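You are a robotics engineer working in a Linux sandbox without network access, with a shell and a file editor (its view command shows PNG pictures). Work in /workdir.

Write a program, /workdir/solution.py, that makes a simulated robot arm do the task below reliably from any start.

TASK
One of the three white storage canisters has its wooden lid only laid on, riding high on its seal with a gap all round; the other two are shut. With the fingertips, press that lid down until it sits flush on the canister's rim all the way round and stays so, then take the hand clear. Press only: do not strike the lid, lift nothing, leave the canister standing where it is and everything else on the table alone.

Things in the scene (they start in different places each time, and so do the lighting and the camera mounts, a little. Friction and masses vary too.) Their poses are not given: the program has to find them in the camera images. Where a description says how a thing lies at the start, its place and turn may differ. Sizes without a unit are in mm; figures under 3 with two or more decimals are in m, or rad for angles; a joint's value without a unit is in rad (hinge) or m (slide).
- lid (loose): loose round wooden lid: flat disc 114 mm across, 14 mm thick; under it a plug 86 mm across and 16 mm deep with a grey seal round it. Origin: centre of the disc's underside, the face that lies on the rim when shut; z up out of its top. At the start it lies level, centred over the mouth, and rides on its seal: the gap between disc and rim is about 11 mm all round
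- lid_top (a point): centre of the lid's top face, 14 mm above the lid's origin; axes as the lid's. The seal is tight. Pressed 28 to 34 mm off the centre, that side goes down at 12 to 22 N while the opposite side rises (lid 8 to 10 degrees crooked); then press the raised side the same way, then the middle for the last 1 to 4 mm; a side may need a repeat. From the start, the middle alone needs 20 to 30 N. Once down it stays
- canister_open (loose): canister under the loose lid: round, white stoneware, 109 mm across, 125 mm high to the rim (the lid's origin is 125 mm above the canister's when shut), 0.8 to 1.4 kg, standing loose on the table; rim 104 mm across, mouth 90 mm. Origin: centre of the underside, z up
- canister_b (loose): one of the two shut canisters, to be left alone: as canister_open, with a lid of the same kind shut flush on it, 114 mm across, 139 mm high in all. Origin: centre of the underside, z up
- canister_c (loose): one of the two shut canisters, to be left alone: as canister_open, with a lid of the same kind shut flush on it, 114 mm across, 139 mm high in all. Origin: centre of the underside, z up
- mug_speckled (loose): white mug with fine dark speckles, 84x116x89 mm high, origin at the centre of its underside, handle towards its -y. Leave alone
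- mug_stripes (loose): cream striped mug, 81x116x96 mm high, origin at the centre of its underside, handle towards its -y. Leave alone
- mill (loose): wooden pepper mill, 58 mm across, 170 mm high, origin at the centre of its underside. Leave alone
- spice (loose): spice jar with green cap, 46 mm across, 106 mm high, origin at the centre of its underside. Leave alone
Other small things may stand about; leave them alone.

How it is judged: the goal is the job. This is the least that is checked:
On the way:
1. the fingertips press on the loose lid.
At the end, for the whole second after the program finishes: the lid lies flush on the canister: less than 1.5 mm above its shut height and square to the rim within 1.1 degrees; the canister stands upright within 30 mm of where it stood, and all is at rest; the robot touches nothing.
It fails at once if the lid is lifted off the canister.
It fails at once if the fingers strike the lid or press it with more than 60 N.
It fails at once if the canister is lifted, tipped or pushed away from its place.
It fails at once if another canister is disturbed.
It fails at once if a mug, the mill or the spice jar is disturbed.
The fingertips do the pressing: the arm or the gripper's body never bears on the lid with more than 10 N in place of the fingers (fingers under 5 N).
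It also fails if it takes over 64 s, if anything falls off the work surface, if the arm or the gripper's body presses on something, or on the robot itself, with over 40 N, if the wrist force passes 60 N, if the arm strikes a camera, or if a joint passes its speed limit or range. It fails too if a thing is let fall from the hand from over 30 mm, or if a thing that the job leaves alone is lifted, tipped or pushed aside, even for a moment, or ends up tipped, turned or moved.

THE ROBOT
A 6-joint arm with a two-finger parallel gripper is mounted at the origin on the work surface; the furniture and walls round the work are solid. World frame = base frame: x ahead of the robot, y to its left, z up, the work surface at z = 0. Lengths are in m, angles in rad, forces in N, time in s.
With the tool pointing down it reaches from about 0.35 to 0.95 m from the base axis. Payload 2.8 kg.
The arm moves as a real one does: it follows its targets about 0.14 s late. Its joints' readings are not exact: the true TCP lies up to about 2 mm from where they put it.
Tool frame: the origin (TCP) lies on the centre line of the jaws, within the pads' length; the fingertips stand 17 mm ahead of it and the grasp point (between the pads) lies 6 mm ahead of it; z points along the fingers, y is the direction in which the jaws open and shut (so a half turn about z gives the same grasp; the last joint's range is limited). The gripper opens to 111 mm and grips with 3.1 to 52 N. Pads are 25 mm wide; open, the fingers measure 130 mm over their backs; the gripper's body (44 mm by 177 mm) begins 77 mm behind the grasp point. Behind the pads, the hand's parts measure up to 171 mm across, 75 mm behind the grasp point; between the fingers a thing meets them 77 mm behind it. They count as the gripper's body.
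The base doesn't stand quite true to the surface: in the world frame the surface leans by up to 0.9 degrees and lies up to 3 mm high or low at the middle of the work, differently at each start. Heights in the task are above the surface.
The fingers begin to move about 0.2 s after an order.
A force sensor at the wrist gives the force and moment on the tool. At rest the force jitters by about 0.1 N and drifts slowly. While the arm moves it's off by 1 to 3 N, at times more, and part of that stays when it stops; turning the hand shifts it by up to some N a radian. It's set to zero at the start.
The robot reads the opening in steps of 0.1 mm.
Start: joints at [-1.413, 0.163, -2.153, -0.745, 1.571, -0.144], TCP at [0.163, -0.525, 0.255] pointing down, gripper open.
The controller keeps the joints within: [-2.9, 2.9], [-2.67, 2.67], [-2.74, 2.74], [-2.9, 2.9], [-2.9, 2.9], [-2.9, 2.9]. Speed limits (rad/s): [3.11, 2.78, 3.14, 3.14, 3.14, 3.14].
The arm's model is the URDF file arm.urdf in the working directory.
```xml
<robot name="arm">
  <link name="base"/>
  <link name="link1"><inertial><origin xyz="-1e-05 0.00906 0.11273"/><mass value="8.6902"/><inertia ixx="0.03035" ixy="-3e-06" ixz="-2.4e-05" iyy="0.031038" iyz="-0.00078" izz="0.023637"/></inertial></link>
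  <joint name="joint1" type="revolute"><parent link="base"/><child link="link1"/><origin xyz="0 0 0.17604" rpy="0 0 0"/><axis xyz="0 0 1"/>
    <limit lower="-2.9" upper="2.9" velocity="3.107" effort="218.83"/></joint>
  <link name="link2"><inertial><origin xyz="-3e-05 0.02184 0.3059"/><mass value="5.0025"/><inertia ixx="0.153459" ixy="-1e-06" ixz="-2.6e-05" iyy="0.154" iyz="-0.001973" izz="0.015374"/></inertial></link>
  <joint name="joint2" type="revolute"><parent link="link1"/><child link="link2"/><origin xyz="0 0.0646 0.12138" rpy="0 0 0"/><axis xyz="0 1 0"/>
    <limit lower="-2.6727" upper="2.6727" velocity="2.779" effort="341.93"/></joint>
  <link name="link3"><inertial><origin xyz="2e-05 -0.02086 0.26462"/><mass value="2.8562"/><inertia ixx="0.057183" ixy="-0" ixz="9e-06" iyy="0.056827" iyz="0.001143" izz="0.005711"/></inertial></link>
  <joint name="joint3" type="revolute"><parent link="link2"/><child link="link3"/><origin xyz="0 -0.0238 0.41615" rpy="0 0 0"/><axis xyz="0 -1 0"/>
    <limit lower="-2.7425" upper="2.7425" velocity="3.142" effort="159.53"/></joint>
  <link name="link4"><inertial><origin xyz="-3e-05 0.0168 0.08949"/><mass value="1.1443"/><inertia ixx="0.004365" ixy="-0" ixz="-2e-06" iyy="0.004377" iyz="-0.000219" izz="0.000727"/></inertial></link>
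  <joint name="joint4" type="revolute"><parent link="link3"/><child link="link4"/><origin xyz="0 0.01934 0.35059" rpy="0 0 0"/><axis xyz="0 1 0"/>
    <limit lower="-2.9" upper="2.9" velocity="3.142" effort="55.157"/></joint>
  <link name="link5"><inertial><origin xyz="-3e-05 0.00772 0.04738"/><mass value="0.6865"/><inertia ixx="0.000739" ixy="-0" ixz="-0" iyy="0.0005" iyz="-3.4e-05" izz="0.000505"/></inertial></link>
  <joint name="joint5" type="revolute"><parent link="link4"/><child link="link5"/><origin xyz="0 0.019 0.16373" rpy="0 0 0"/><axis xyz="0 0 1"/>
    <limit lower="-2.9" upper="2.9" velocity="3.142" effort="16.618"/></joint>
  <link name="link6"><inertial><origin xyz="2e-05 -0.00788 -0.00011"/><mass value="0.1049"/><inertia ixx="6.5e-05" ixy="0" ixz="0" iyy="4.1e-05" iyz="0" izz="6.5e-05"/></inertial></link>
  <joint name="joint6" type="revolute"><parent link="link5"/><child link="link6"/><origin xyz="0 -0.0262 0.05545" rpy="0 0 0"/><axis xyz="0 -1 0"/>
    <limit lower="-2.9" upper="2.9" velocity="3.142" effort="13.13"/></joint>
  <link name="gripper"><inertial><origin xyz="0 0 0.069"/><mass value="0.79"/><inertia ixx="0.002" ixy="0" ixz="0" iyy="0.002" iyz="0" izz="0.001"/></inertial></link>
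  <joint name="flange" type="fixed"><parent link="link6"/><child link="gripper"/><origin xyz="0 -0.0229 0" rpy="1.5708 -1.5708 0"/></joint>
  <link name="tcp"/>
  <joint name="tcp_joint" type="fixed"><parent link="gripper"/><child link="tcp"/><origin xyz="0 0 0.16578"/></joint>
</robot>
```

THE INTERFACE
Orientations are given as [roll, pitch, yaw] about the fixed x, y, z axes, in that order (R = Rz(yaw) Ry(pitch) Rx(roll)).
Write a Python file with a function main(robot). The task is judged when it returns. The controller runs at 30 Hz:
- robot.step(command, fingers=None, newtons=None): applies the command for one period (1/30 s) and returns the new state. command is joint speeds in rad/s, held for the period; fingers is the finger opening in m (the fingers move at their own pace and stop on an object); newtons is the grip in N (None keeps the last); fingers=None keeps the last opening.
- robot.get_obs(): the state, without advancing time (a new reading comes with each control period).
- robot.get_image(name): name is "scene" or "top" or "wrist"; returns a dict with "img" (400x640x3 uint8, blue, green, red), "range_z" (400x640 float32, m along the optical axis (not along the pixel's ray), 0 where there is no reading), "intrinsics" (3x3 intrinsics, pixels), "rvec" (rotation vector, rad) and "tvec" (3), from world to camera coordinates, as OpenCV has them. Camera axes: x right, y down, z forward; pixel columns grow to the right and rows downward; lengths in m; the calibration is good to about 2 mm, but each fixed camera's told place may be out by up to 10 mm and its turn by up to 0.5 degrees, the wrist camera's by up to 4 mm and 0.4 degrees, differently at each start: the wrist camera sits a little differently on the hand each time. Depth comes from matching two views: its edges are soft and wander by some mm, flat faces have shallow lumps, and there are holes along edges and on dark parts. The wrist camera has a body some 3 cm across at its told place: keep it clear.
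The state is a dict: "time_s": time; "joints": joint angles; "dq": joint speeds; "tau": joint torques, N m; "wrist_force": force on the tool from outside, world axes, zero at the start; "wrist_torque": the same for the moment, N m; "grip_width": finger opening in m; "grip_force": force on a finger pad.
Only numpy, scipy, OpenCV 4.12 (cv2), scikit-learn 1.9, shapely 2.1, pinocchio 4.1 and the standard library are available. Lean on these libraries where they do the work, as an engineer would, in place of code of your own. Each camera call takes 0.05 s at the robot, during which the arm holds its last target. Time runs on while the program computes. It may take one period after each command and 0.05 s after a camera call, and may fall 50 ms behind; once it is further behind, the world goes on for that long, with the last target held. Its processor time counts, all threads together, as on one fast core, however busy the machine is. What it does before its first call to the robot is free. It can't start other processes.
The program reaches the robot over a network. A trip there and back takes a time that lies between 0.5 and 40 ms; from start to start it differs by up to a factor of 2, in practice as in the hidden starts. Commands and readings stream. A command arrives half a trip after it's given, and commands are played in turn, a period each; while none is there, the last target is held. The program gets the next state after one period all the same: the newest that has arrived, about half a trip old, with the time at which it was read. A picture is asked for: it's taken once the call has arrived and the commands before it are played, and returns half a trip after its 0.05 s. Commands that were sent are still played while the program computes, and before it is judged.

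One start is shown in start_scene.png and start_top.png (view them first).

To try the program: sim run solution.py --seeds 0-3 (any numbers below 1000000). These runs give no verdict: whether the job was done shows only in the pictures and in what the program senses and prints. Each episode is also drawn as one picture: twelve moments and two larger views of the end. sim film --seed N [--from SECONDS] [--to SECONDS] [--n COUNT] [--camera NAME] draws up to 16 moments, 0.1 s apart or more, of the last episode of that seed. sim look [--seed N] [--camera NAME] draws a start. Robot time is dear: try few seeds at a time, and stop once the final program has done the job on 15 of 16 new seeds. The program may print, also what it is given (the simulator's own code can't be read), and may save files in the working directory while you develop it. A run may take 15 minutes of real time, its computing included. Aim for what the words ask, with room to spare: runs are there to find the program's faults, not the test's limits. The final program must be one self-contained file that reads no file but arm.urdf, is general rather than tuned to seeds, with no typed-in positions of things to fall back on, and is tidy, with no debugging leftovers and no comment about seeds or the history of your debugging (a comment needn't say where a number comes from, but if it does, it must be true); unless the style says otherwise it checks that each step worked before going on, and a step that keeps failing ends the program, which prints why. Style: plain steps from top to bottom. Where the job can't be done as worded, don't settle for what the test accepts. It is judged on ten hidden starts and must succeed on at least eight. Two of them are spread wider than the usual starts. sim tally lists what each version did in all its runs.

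View /workdir/start_scene.png

View /workdir/start_top.png

```bash
cd /workdir; ls -la; sim --help; cat arm.urdf | head -5; nproc
```

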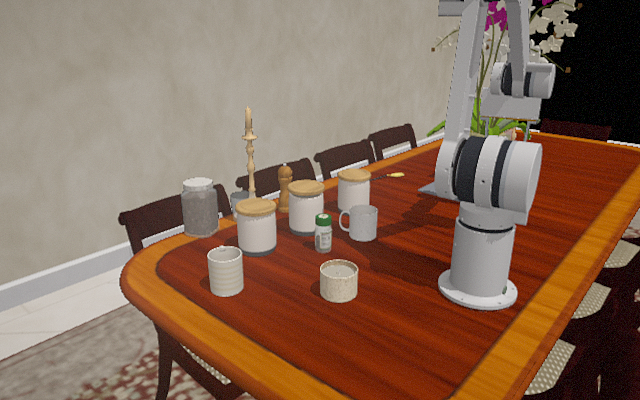

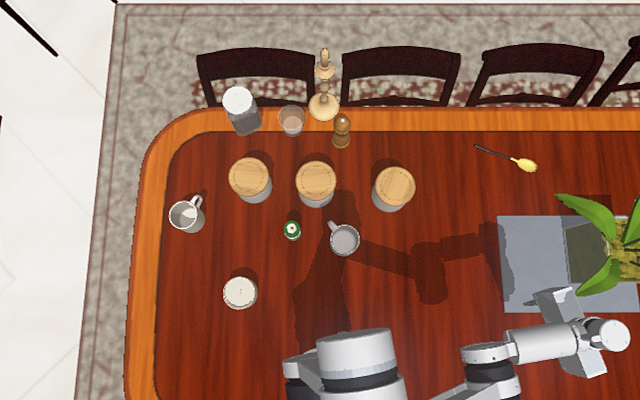

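```text
total 884
drwxr-xr-x  3 agent agent   4096 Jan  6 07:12 .
drwxr-xr-x 23 root  root    4096 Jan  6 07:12 ..
-rw-r--r--  1 agent agent   3052 Jan  1  1970 arm.urdf
drwxr-xr-x  2 agent agent   4096 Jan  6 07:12 pics
-rw-r--r--  1 agent agent 457572 Jan  1  1970 start_scene.png
-rw-r--r--  1 agent agent 429683 Jan  1  1970 start_top.png
usage: sim [-h] {run,look,film,tally} ...

positional arguments:
  {run,look,film,tally}

options:
  -h, --help            show this help message and exit
<robot name="arm">
  <link name="base"/>
  <link name="link1"><inertial><origin xyz="-1e-05 0.00906 0.11273"/><mass value="8.6902"/><inertia ixx="0.03035" ixy="-3e-06" ixz="-2.4e-05" iyy="0.031038" iyz="-0.00078" izz="0.023637"/></inertial></link>
  <joint name="joint1" type="revolute"><parent link="base"/><child link="link1"/><origin xyz="0 0 0.17604" rpy="0 0 0"/><axis xyz="0 0 1"/>
    <limit lower="-2.9" upper="2.9" velocity="3.107" effort="218.83"/></joint>
4
```

```bash
cd /workdir; for c in run look film tally; do sim $c --help; done; for s in 1 2 3 4 5 6; do sim look --seed $s --camera top; done; sim look --seed 1 --camera wrist; ls pics
```

```text
usage: sim run [-h] [--seeds SEEDS] [--film] program

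positional arguments:
  program

options:
  -h, --help     show this help message and exit
  --seeds SEEDS
  --film
usage: sim look [-h] [--seed SEED] [--camera CAMERA]

options:
  -h, --help       show this help message and exit
  --seed SEED
  --camera CAMERA
usage: sim film [-h] [--seed SEED] [--from START] [--to STOP] [--n N]
                [--camera CAMERA]

options:
  -h, --help       show this help message and exit
  --seed SEED
  --from START
  --to STOP
  --n N
  --camera CAMERA
usage: sim tally [-h] [program]

positional arguments:
  program

options:
  -h, --help  show this help message and exit
picture: /workdir/pics/look_1.png
picture: /workdir/pics/look_2.png
picture: /workdir/pics/look_3.png
picture: /workdir/pics/look_4.png
picture: /workdir/pics/look_5.png
picture: /workdir/pics/look_6.png
picture: /workdir/pics/look_7.png
look_1.png
look_2.png
look_3.png
look_4.png
look_5.png
look_6.png
look_7.png
```

```bash
cd /workdir; python3 -c "
import cv2,numpy as np
I=[cv2.imread(f'pics/look_{i}.png') for i in range(1,8)]
print([i.shape for i in I])
I=[cv2.resize(i,(640,400)) for i in I];I.append(I[0]*0)
cv2.imwrite('m.png',np.vstack([np.hstack(I[i:i+2]) for i in range(0,8,2)]))"
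```

View /workdir/m.png

```text
[(400, 640, 3), (400, 640, 3), (400, 640, 3), (400, 640, 3), (400, 640, 3), (400, 640, 3), (400, 640, 3)]
```

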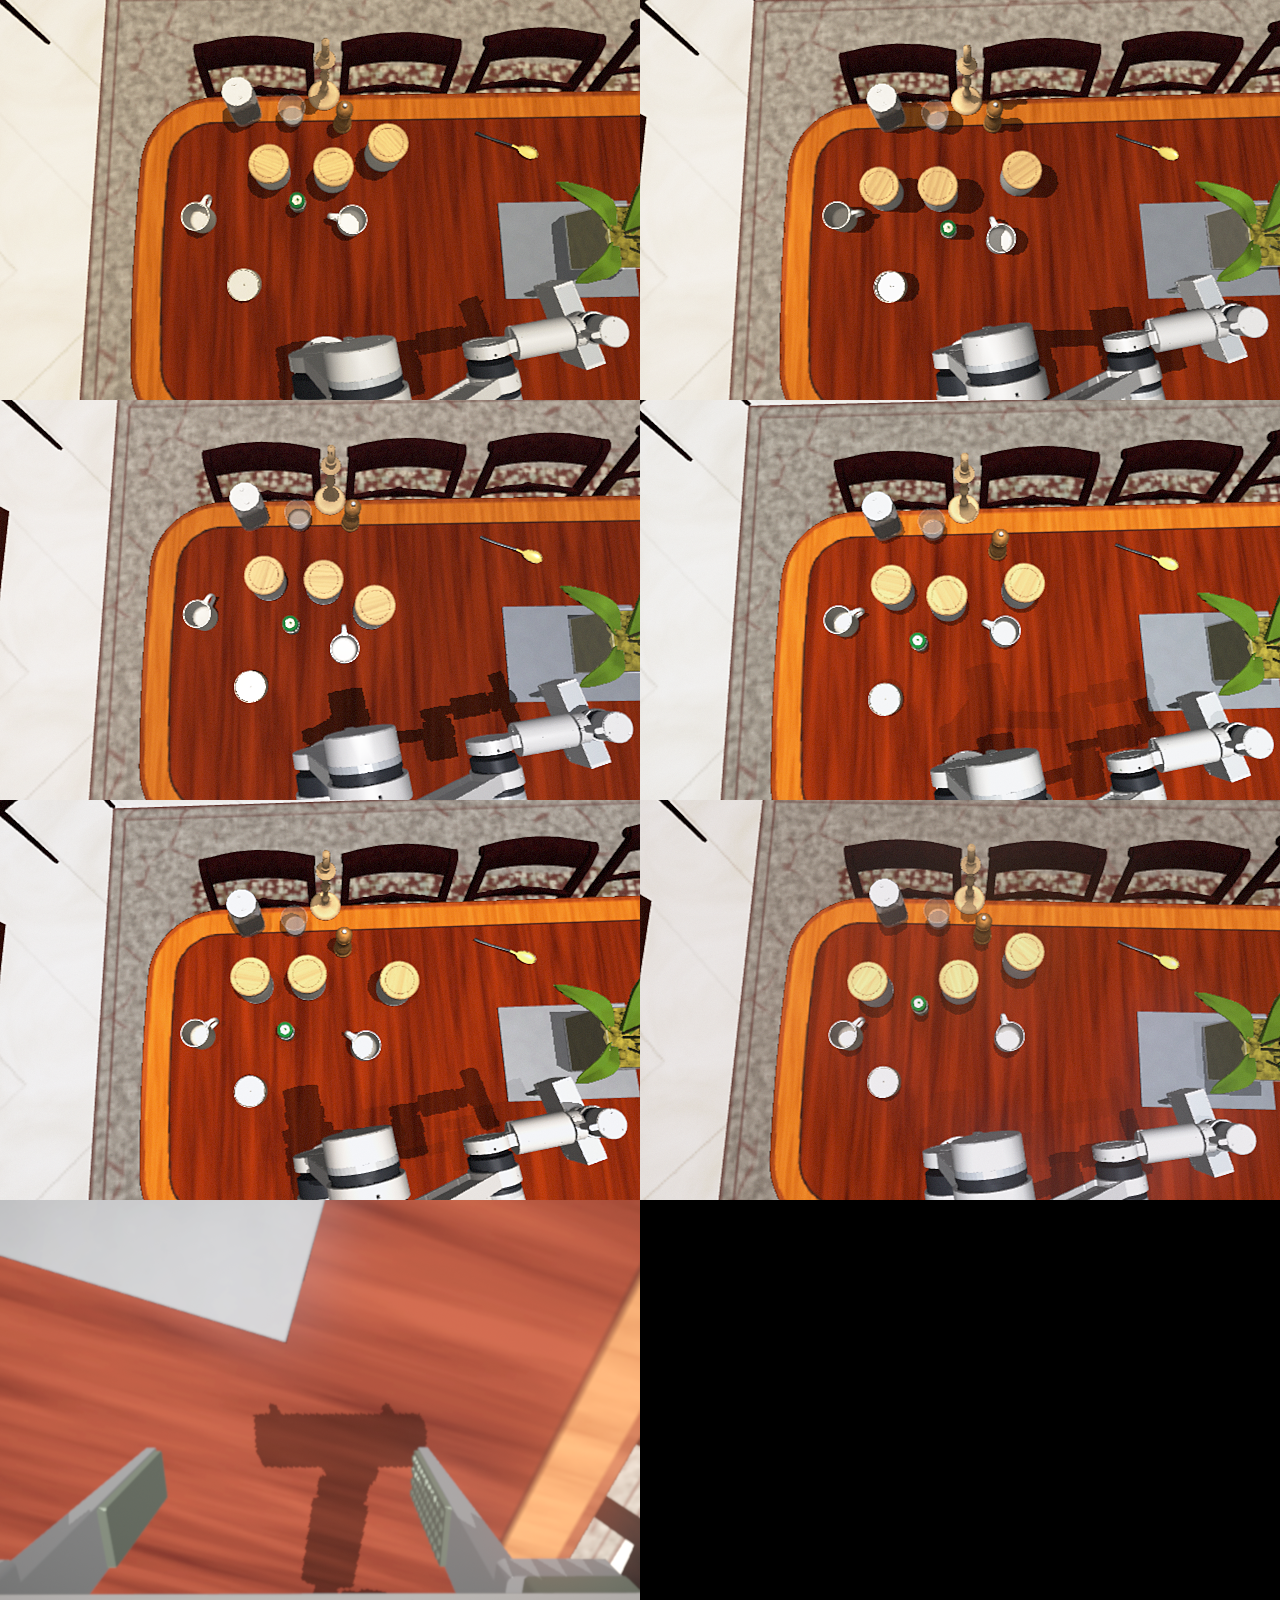

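```bash
cd /workdir; mkdir -p dev; cat > dev/grab.py <<'E'
import pickle,time,numpy as np
def main(robot):
    d={n:robot.get_image(n) for n in("scene","top","wrist")}
    d['top2']=robot.get_image('top')
    d['obs']=robot.get_obs()
    pickle.dump(d,open(f'/workdir/dev/g_{time.time():.2f}.pkl','wb'))
    print(d['obs'])
E
sim run dev/grab.py --seeds 0-2; ls dev
cat > dev/a.py <<'E'
import pickle,glob,cv2,numpy as np,pinocchio as pin
np.set_printoptions(precision=4,suppress=True)
m=pin.buildModelFromUrdf('arm.urdf');D=m.createData()
for f in sorted(glob.glob('dev/g_*'))[:3]:
    d=pickle.load(open(f,'rb'));out=[]
    pin.framesForwardKinematics(m,D,np.array(d['obs']['joints']));T=D.oMf[m.getFrameId('tcp')]
    print(T)
    for n in('scene','top','wrist'):
        c=d[n];R=cv2.Rodrigues(np.array(c['rvec']))[0];t=np.array(c['tvec']).ravel();K=np.array(c['intrinsics'])
        print(n,-R.T@t,R[2],K.ravel())
        if n=='wrist':print(T.rotation.T@(-R.T@t-T.translation),T.rotation.T@R.T)
        z=c['range_z'];v,u=np.mgrid[:400,:640]
        P=(np.dstack([(u-K[0,2])/K[0,0]*z,(v-K[1,2])/K[1,1]*z,z])-t)@R
        h=cv2.applyColorMap(np.clip((P[...,2]+.02)/.4*255,0,255).astype('u1'),cv2.COLORMAP_TURBO);h[z==0]=0
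        out.append(np.hstack([c['img'],h]))
cv2.imwrite('m.png',np.vstack(out))
E
python3 dev/a.py
```

View /workdir/m.png

```text
seed 0: ran (1.58 s)
  peaks (forces smoothed over 0.04 s; joint_speed as a share of its limit): {'wrist_N': 0.03, 'joint_speed': 0.0}
  printed:
    {'time_s': 0.275, 'joints': array([-1.41339839,  0.16307714, -2.15383539, -0.74449195,  1.57079983,
           -0.14440046]), 'dq': array([-0.0007425 ,  0.00010081,  0.0005335 ,  0.00088199, -0.00029037,
            0.0004268 ]), 'tau': array([-5.58333990e-02, -3.19151674e+01,  1.67115743e+01, -4.34455524e+00,
            7.89672448e-03, -2.27799763e-03]), 'wrist_force': array([0.02519017, 0.03420122, 0.04069238]), 'wrist_torque': array([-0.00460996,  0.01352405,  0.00298289]), 'grip_force': 0.0, 'grip_width': 0.11097599999999999}
seed 1: ran (1.62 s)
  peaks (forces smoothed over 0.04 s; joint_speed as a share of its limit): {'wrist_N': 0.02, 'joint_speed': 0.0}
  printed:
    {'time_s': 0.3083, 'joints': array([-1.4134106 ,  0.16307958, -2.15383689, -0.7444946 ,  1.57079821,
           -0.1444041 ]), 'dq': array([-9.32016123e-04, -4.89192928e-05,  1.15749939e-03,  9.21926783e-04,
            6.09076829e-04,  9.08607435e-04]), 'tau': array([ 2.93574388e-01, -3.24163510e+01,  1.66252258e+01, -4.36641146e+00,
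           -6.21759166e-03,  4.25623245e-02]), 'wrist_force': array([ 0.04733887,  0.15673845, -0.07541722]), 'wrist_torque': array([1.07280895e-02, 9.64119510e-05, 3.45247554e-03]), 'grip_force': 0.0, 'grip_width': 0.11097599999999999}
seed 2: ran (1.61 s)
  peaks (forces smoothed over 0.04 s; joint_speed as a share of its limit): {'wrist_N': 0.03, 'joint_speed': 0.0}
  printed:
    {'time_s': 0.3, 'joints': array([-1.41340072,  0.16308018, -2.15383195, -0.74449528,  1.57080537,
           -0.1443972 ]), 'dq': array([ 0.00056141,  0.00030493, -0.00111243,  0.00139751,  0.00043108,
           -0.00148181]), 'tau': array([-1.51136455e-01, -3.20646017e+01,  1.67313040e+01, -4.40252426e+00,
            1.01984718e-02,  6.37667849e-03]), 'wrist_force': array([ 0.09520864, -0.12289548,  0.03843061]), 'wrist_torque': array([-4.09060776e-03, -3.36858256e-06,  1.60194329e-02]), 'grip_force': 0.0, 'grip_width': 0.11097599999999999}
3 run
g_1799219629.34.pkl
g_1799219629.72.pkl
g_1799219630.14.pkl
grab.py
  R =
    0.297226    -0.954807 -0.000249419
   -0.954806    -0.297226   0.00160684
 -0.00160836 -0.000239448    -0.999999
  p =  0.163403 -0.524718  0.254834

scene [-0.3345  1.0202  0.607 ] [ 0.6152 -0.7009 -0.3609] [466.157    0.     324.7264   0.     466.157  195.9866   0.       0.
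   1.    ]
top [0.2846 0.0239 1.3987] [ 0.1536 -0.0049 -0.9881] [458.505    0.     320.9599   0.     458.505  196.2385   0.       0.
   1.    ]
wrist [ 0.1742 -0.6077  0.401 ] [-0.0862  0.2765 -0.9571] [395.4075   0.     324.314    0.     395.4075 199.1805   0.       0.
   1.    ]
[ 0.0823  0.0143 -0.1463] [[ 0.0007 -0.9576 -0.2881]
 [ 1.      0.0006  0.0004]
 [-0.0002 -0.2881  0.9576]]
  R =
    0.297229    -0.954806 -0.000241573
   -0.954805    -0.297229   0.00160299
 -0.00160235   -0.0002458    -0.999999
  p =   0.16341 -0.524718  0.254836

scene [-0.3674  0.9968  0.6106] [ 0.6116 -0.7022 -0.3646] [466.157    0.     324.7264   0.     466.157  195.9866   0.       0.
   1.    ]
top [ 0.2533 -0.0016  1.428 ] [ 0.1895  0.0138 -0.9818] [458.505    0.     320.9599   0.     458.505  196.2385   0.       0.
   1.    ]
wrist [ 0.1742 -0.6077  0.401 ] [-0.0862  0.2765 -0.9571] [395.4075   0.     324.314    0.     395.4075 199.1805   0.       0.
   1.    ]
[ 0.0822  0.0143 -0.1463] [[ 0.0007 -0.9576 -0.2881]
 [ 1.      0.0006  0.0004]
 [-0.0002 -0.2881  0.9576]]
  R =
    0.297234    -0.954805 -0.000247636
   -0.954803    -0.297234   0.00160581
 -0.00160684 -0.000240857    -0.999999
  p =   0.16341 -0.524716  0.254835

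scene [-0.3597  0.9951  0.6097] [ 0.6009 -0.7139 -0.3596] [466.157    0.     324.7264   0.     466.157  195.9866   0.       0.
   1.    ]
top [0.2728 0.0202 1.4065] [ 0.1894  0.0061 -0.9819] [458.505    0.     320.9599   0.     458.505  196.2385   0.       0.
   1.    ]
wrist [ 0.1742 -0.6077  0.401 ] [-0.0862  0.2765 -0.9571] [395.4075   0.     324.314    0.     395.4075 199.1805   0.       0.
   1.    ]
[ 0.0822  0.0143 -0.1463] [[ 0.0007 -0.9576 -0.2881]
 [ 1.      0.0006  0.0004]
 [-0.0002 -0.2881  0.9576]]
```

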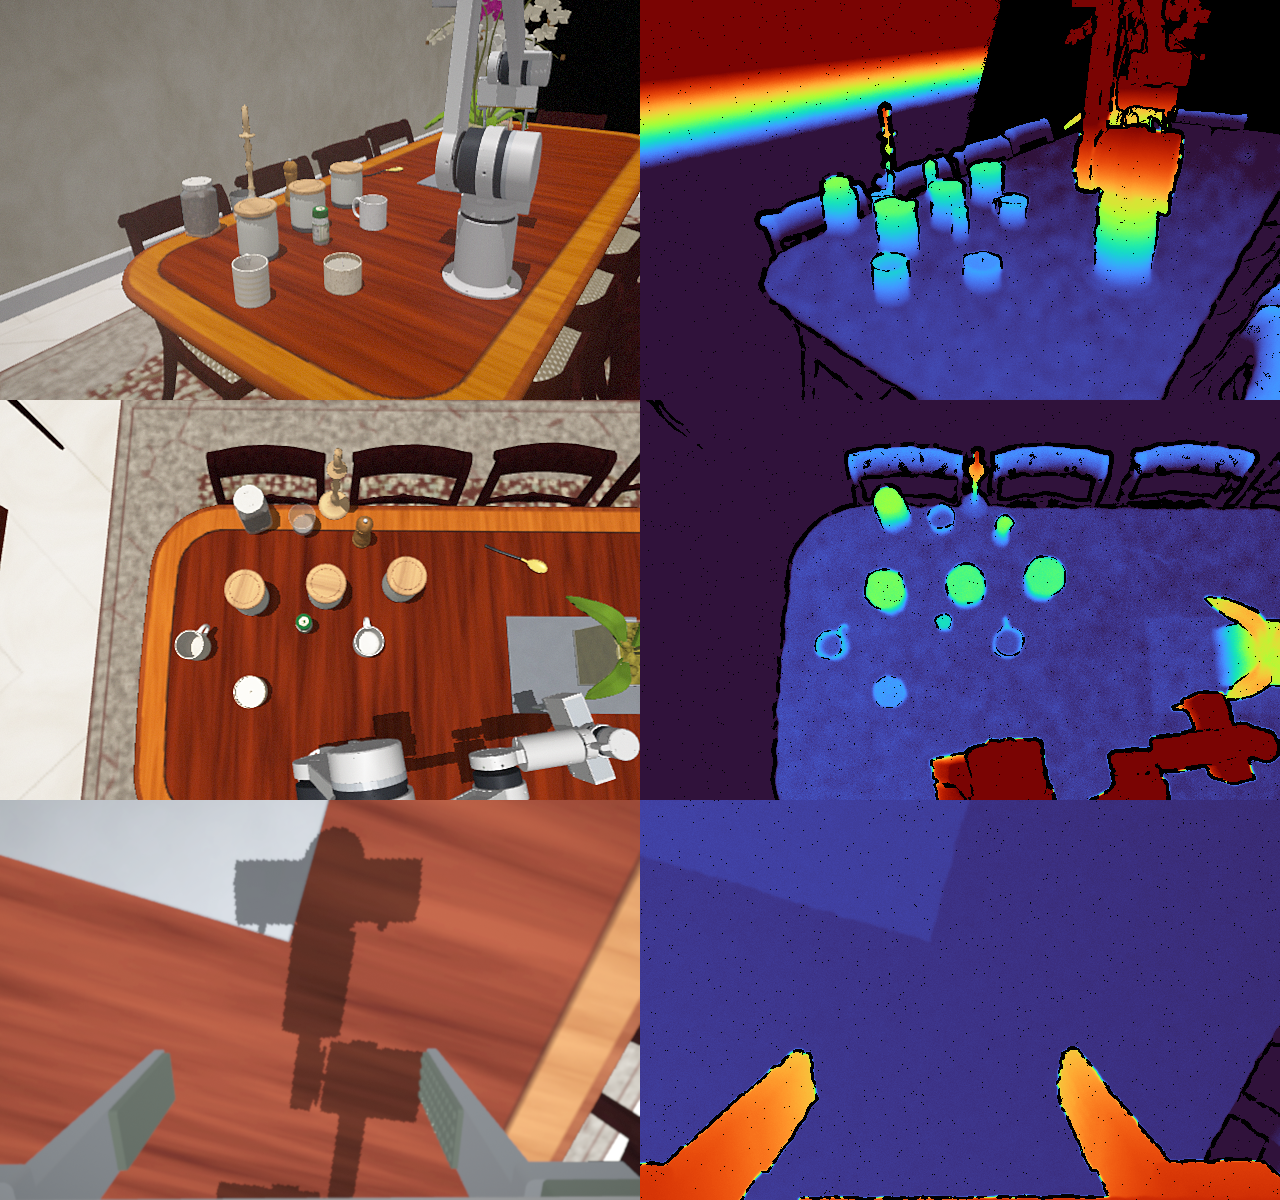

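```bash
cd /workdir; cat > dev/b.py <<'E'
import pickle,glob,cv2,numpy as np
from scipy import ndimage
np.set_printoptions(precision=4,suppress=True)
def cloud(c):
    R=cv2.Rodrigues(np.array(c['rvec']))[0];t=np.array(c['tvec']).ravel();K=np.array(c['intrinsics'])
    z=c['range_z'];v,u=np.mgrid[:400,:640]
    P=(np.dstack([(u-K[0,2])/K[0,0]*z,(v-K[1,2])/K[1,1]*z,z])-t)@R;P[z==0]=np.nan;return P
for f in sorted(glob.glob('dev/g_*'))[:3]:
  d=pickle.load(open(f,'rb'))
  for n in('top','top2'):
    P=cloud(d[n]);p=P[abs(P[...,2])<.03]
    for th in(.03,.01,.006):
        A=np.c_[p[:,:2],np.ones(len(p))];w=np.linalg.lstsq(A,p[:,2],rcond=None)[0];r=p[:,2]-A@w;p=p[abs(r)<th]
    print(n,w,r.std())
    H=P[...,2]-P[...,:2]@w[:2]-w[2]
    L,k=ndimage.label((H>.12)&(H<.5))
    for i in range(1,k+1):
        m=L==i
        if m.sum()>40:print('  ',m.sum(),np.median(P[m][:,:2],0),np.percentile(H[m],[50,99]),np.ptp(P[m][:,:2],axis=0))
img=np.zeros((800,600,3),'u1')
for n in('scene','top'):
    p=cloud(d[n]).reshape(-1,3);p=p[(p[:,2]>.05)&(p[:,2]<1)&(p[:,0]>-.2)&(p[:,0]<.99)&(p[:,1]>-.99)&(p[:,1]<.59)];p=p[np.argsort(p[:,2])]
    col=cv2.applyColorMap((p[:,2]*255).astype('u1')[:,None],cv2.COLORMAP_TURBO)[:,0]
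    img[((.6-p[:,1])*500).astype(int),((p[:,0]+.2)*500).astype(int)]=col
for r in(.45,.55,.65):cv2.circle(img,(100,300),int(r*500),(255,255,255))
cv2.imwrite('m.png',img)
E
python3 dev/b.py
```

View /workdir/m.png

```text
top [-0.015   0.0046  0.0025] 0.0037256513739064912
   327 [0.8287 0.0023] [0.2605 0.3443] [0.0673 0.0493]
   855 [0.771  0.2498] [0.1624 0.1703] [0.1038 0.0933]
   215 [ 0.7306 -0.0524] [0.1515 0.1684] [0.0535 0.0436]
   1179 [ 0.6279 -0.1713] [0.148  0.1552] [0.1174 0.1182]
   1118 [0.5765 0.1654] [0.1383 0.1458] [0.1121 0.1035]
   1106 [ 0.5629 -0.0172] [0.1374 0.1439] [0.1125 0.1009]
   4464 [ 0.3627 -0.7235] [0.2158 0.2604] [0.2766 0.2052]
   5890 [ 0.1423 -0.4416] [0.479  0.4994] [0.2362 0.4864]
   1328 [0.0736 0.0578] [0.3513 0.4934] [0.152  0.1071]
top2 [-0.0152  0.0044  0.0024] 0.0037479135040059948
   306 [0.8298 0.0035] [0.2593 0.3463] [0.1218 0.0462]
   888 [0.7709 0.2488] [0.1636 0.1725] [0.1002 0.0979]
   203 [ 0.729  -0.0524] [0.1492 0.1681] [0.0537 0.0415]
   1179 [ 0.6288 -0.1695] [0.1491 0.1565] [0.1153 0.1115]
   1160 [0.5753 0.1649] [0.1385 0.1463] [0.1208 0.1062]
   1095 [ 0.5623 -0.017 ] [0.1378 0.1448] [0.1101 0.1034]
   4464 [ 0.3625 -0.7246] [0.2156 0.2607] [0.2721 0.2437]
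   6006 [ 0.142  -0.4412] [0.4787 0.4994] [0.3017 0.5073]
   1380 [0.0744 0.0569] [0.3508 0.4954] [0.146  0.0919]
top [0.0046 0.0129 0.0041] 0.003848443195175603
   306 [ 0.8379 -0.0091] [0.2578 0.342 ] [0.0934 0.0454]
   795 [0.7814 0.2367] [0.1633 0.1706] [0.1068 0.0932]
   206 [ 0.7561 -0.0852] [0.1476 0.1653] [0.0492 0.0456]
   1040 [ 0.57   -0.1588] [0.137 0.145] [0.1145 0.1056]
   1136 [0.5368 0.2492] [0.1392 0.1467] [0.1117 0.1148]
   1193 [0.5302 0.083 ] [0.1484 0.1559] [0.1127 0.111 ]
   4322 [ 0.372 -0.735] [0.217  0.2604] [0.2755 0.2189]
   3583 [ 0.1685 -0.4877] [0.4283 0.4996] [0.2109 0.4624]
   1292 [0.0563 0.0536] [0.3581 0.4921] [0.1203 0.0938]
top2 [0.0039 0.0125 0.0041] 0.0038241177457376163
   321 [ 0.8369 -0.0089] [0.2588 0.343 ] [0.0477 0.045 ]
   785 [0.782  0.2358] [0.164  0.1725] [0.1055 0.0891]
   196 [ 0.756  -0.0852] [0.1491 0.166 ] [0.0503 0.045 ]
   1037 [ 0.5688 -0.158 ] [0.1373 0.1447] [0.1138 0.1088]
   1168 [0.5306 0.0826] [0.1496 0.1574] [0.1169 0.1071]
   1109 [0.538  0.2492] [0.1397 0.1473] [0.1104 0.1102]
   4283 [ 0.3728 -0.7343] [0.2172 0.2592] [0.2816 0.2657]
   3619 [ 0.168  -0.4849] [0.4297 0.4997] [0.2405 0.4856]
   1181 [0.058  0.0498] [0.3619 0.493 ] [0.1252 0.0729]
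   69 [ 0.0501 -0.3758] [0.4423 0.4998] [0.0985 0.1535]
top [-0.0027  0.0079  0.0058] 0.003767604533862007
   302 [ 0.8355 -0.012 ] [0.2581 0.345 ] [0.1378 0.0386]
   796 [0.7824 0.2346] [0.163  0.1713] [0.103  0.0958]
   200 [ 0.7241 -0.0939] [0.1511 0.1696] [0.0531 0.0447]
   1121 [ 0.5749 -0.2096] [0.1378 0.1448] [0.1098 0.1075]
   1073 [0.552  0.0165] [0.1378 0.1451] [0.1085 0.1029]
   1167 [0.5349 0.2404] [0.149  0.1562] [0.1105 0.109 ]
   3717 [ 0.3663 -0.7347] [0.2133 0.2585] [0.2736 0.1908]
   4626 [ 0.1557 -0.4809] [0.4593 0.4997] [0.2631 0.509 ]
   1143 [0.0898 0.0519] [0.3536 0.4915] [0.0999 0.0906]
   93 [ 0.1006 -0.351 ] [0.4885 0.4995] [0.0836 0.1492]
top2 [-0.003  0.008  0.006] 0.003743583924537821
   278 [ 0.8369 -0.0143] [0.2564 0.3428] [0.0626 0.0456]
   829 [0.7825 0.2335] [0.1623 0.1723] [0.1002 0.1009]
   202 [ 0.7235 -0.0948] [0.1521 0.169 ] [0.052  0.0421]
   1143 [ 0.575  -0.2118] [0.1374 0.1454] [0.1116 0.107 ]
   1073 [0.5525 0.0165] [0.1388 0.1455] [0.1077 0.103 ]
   1162 [0.5326 0.2406] [0.1488 0.1557] [0.1067 0.1084]
   3732 [ 0.3655 -0.7337] [0.2134 0.2582] [0.2757 0.1875]
   4652 [ 0.161  -0.4801] [0.4594 0.4996] [0.1913 0.4125]
   1172 [0.0889 0.0508] [0.3538 0.4953] [0.0934 0.0955]
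   53 [ 0.1128 -0.3434] [0.4947 0.4999] [0.034  0.0451]
```

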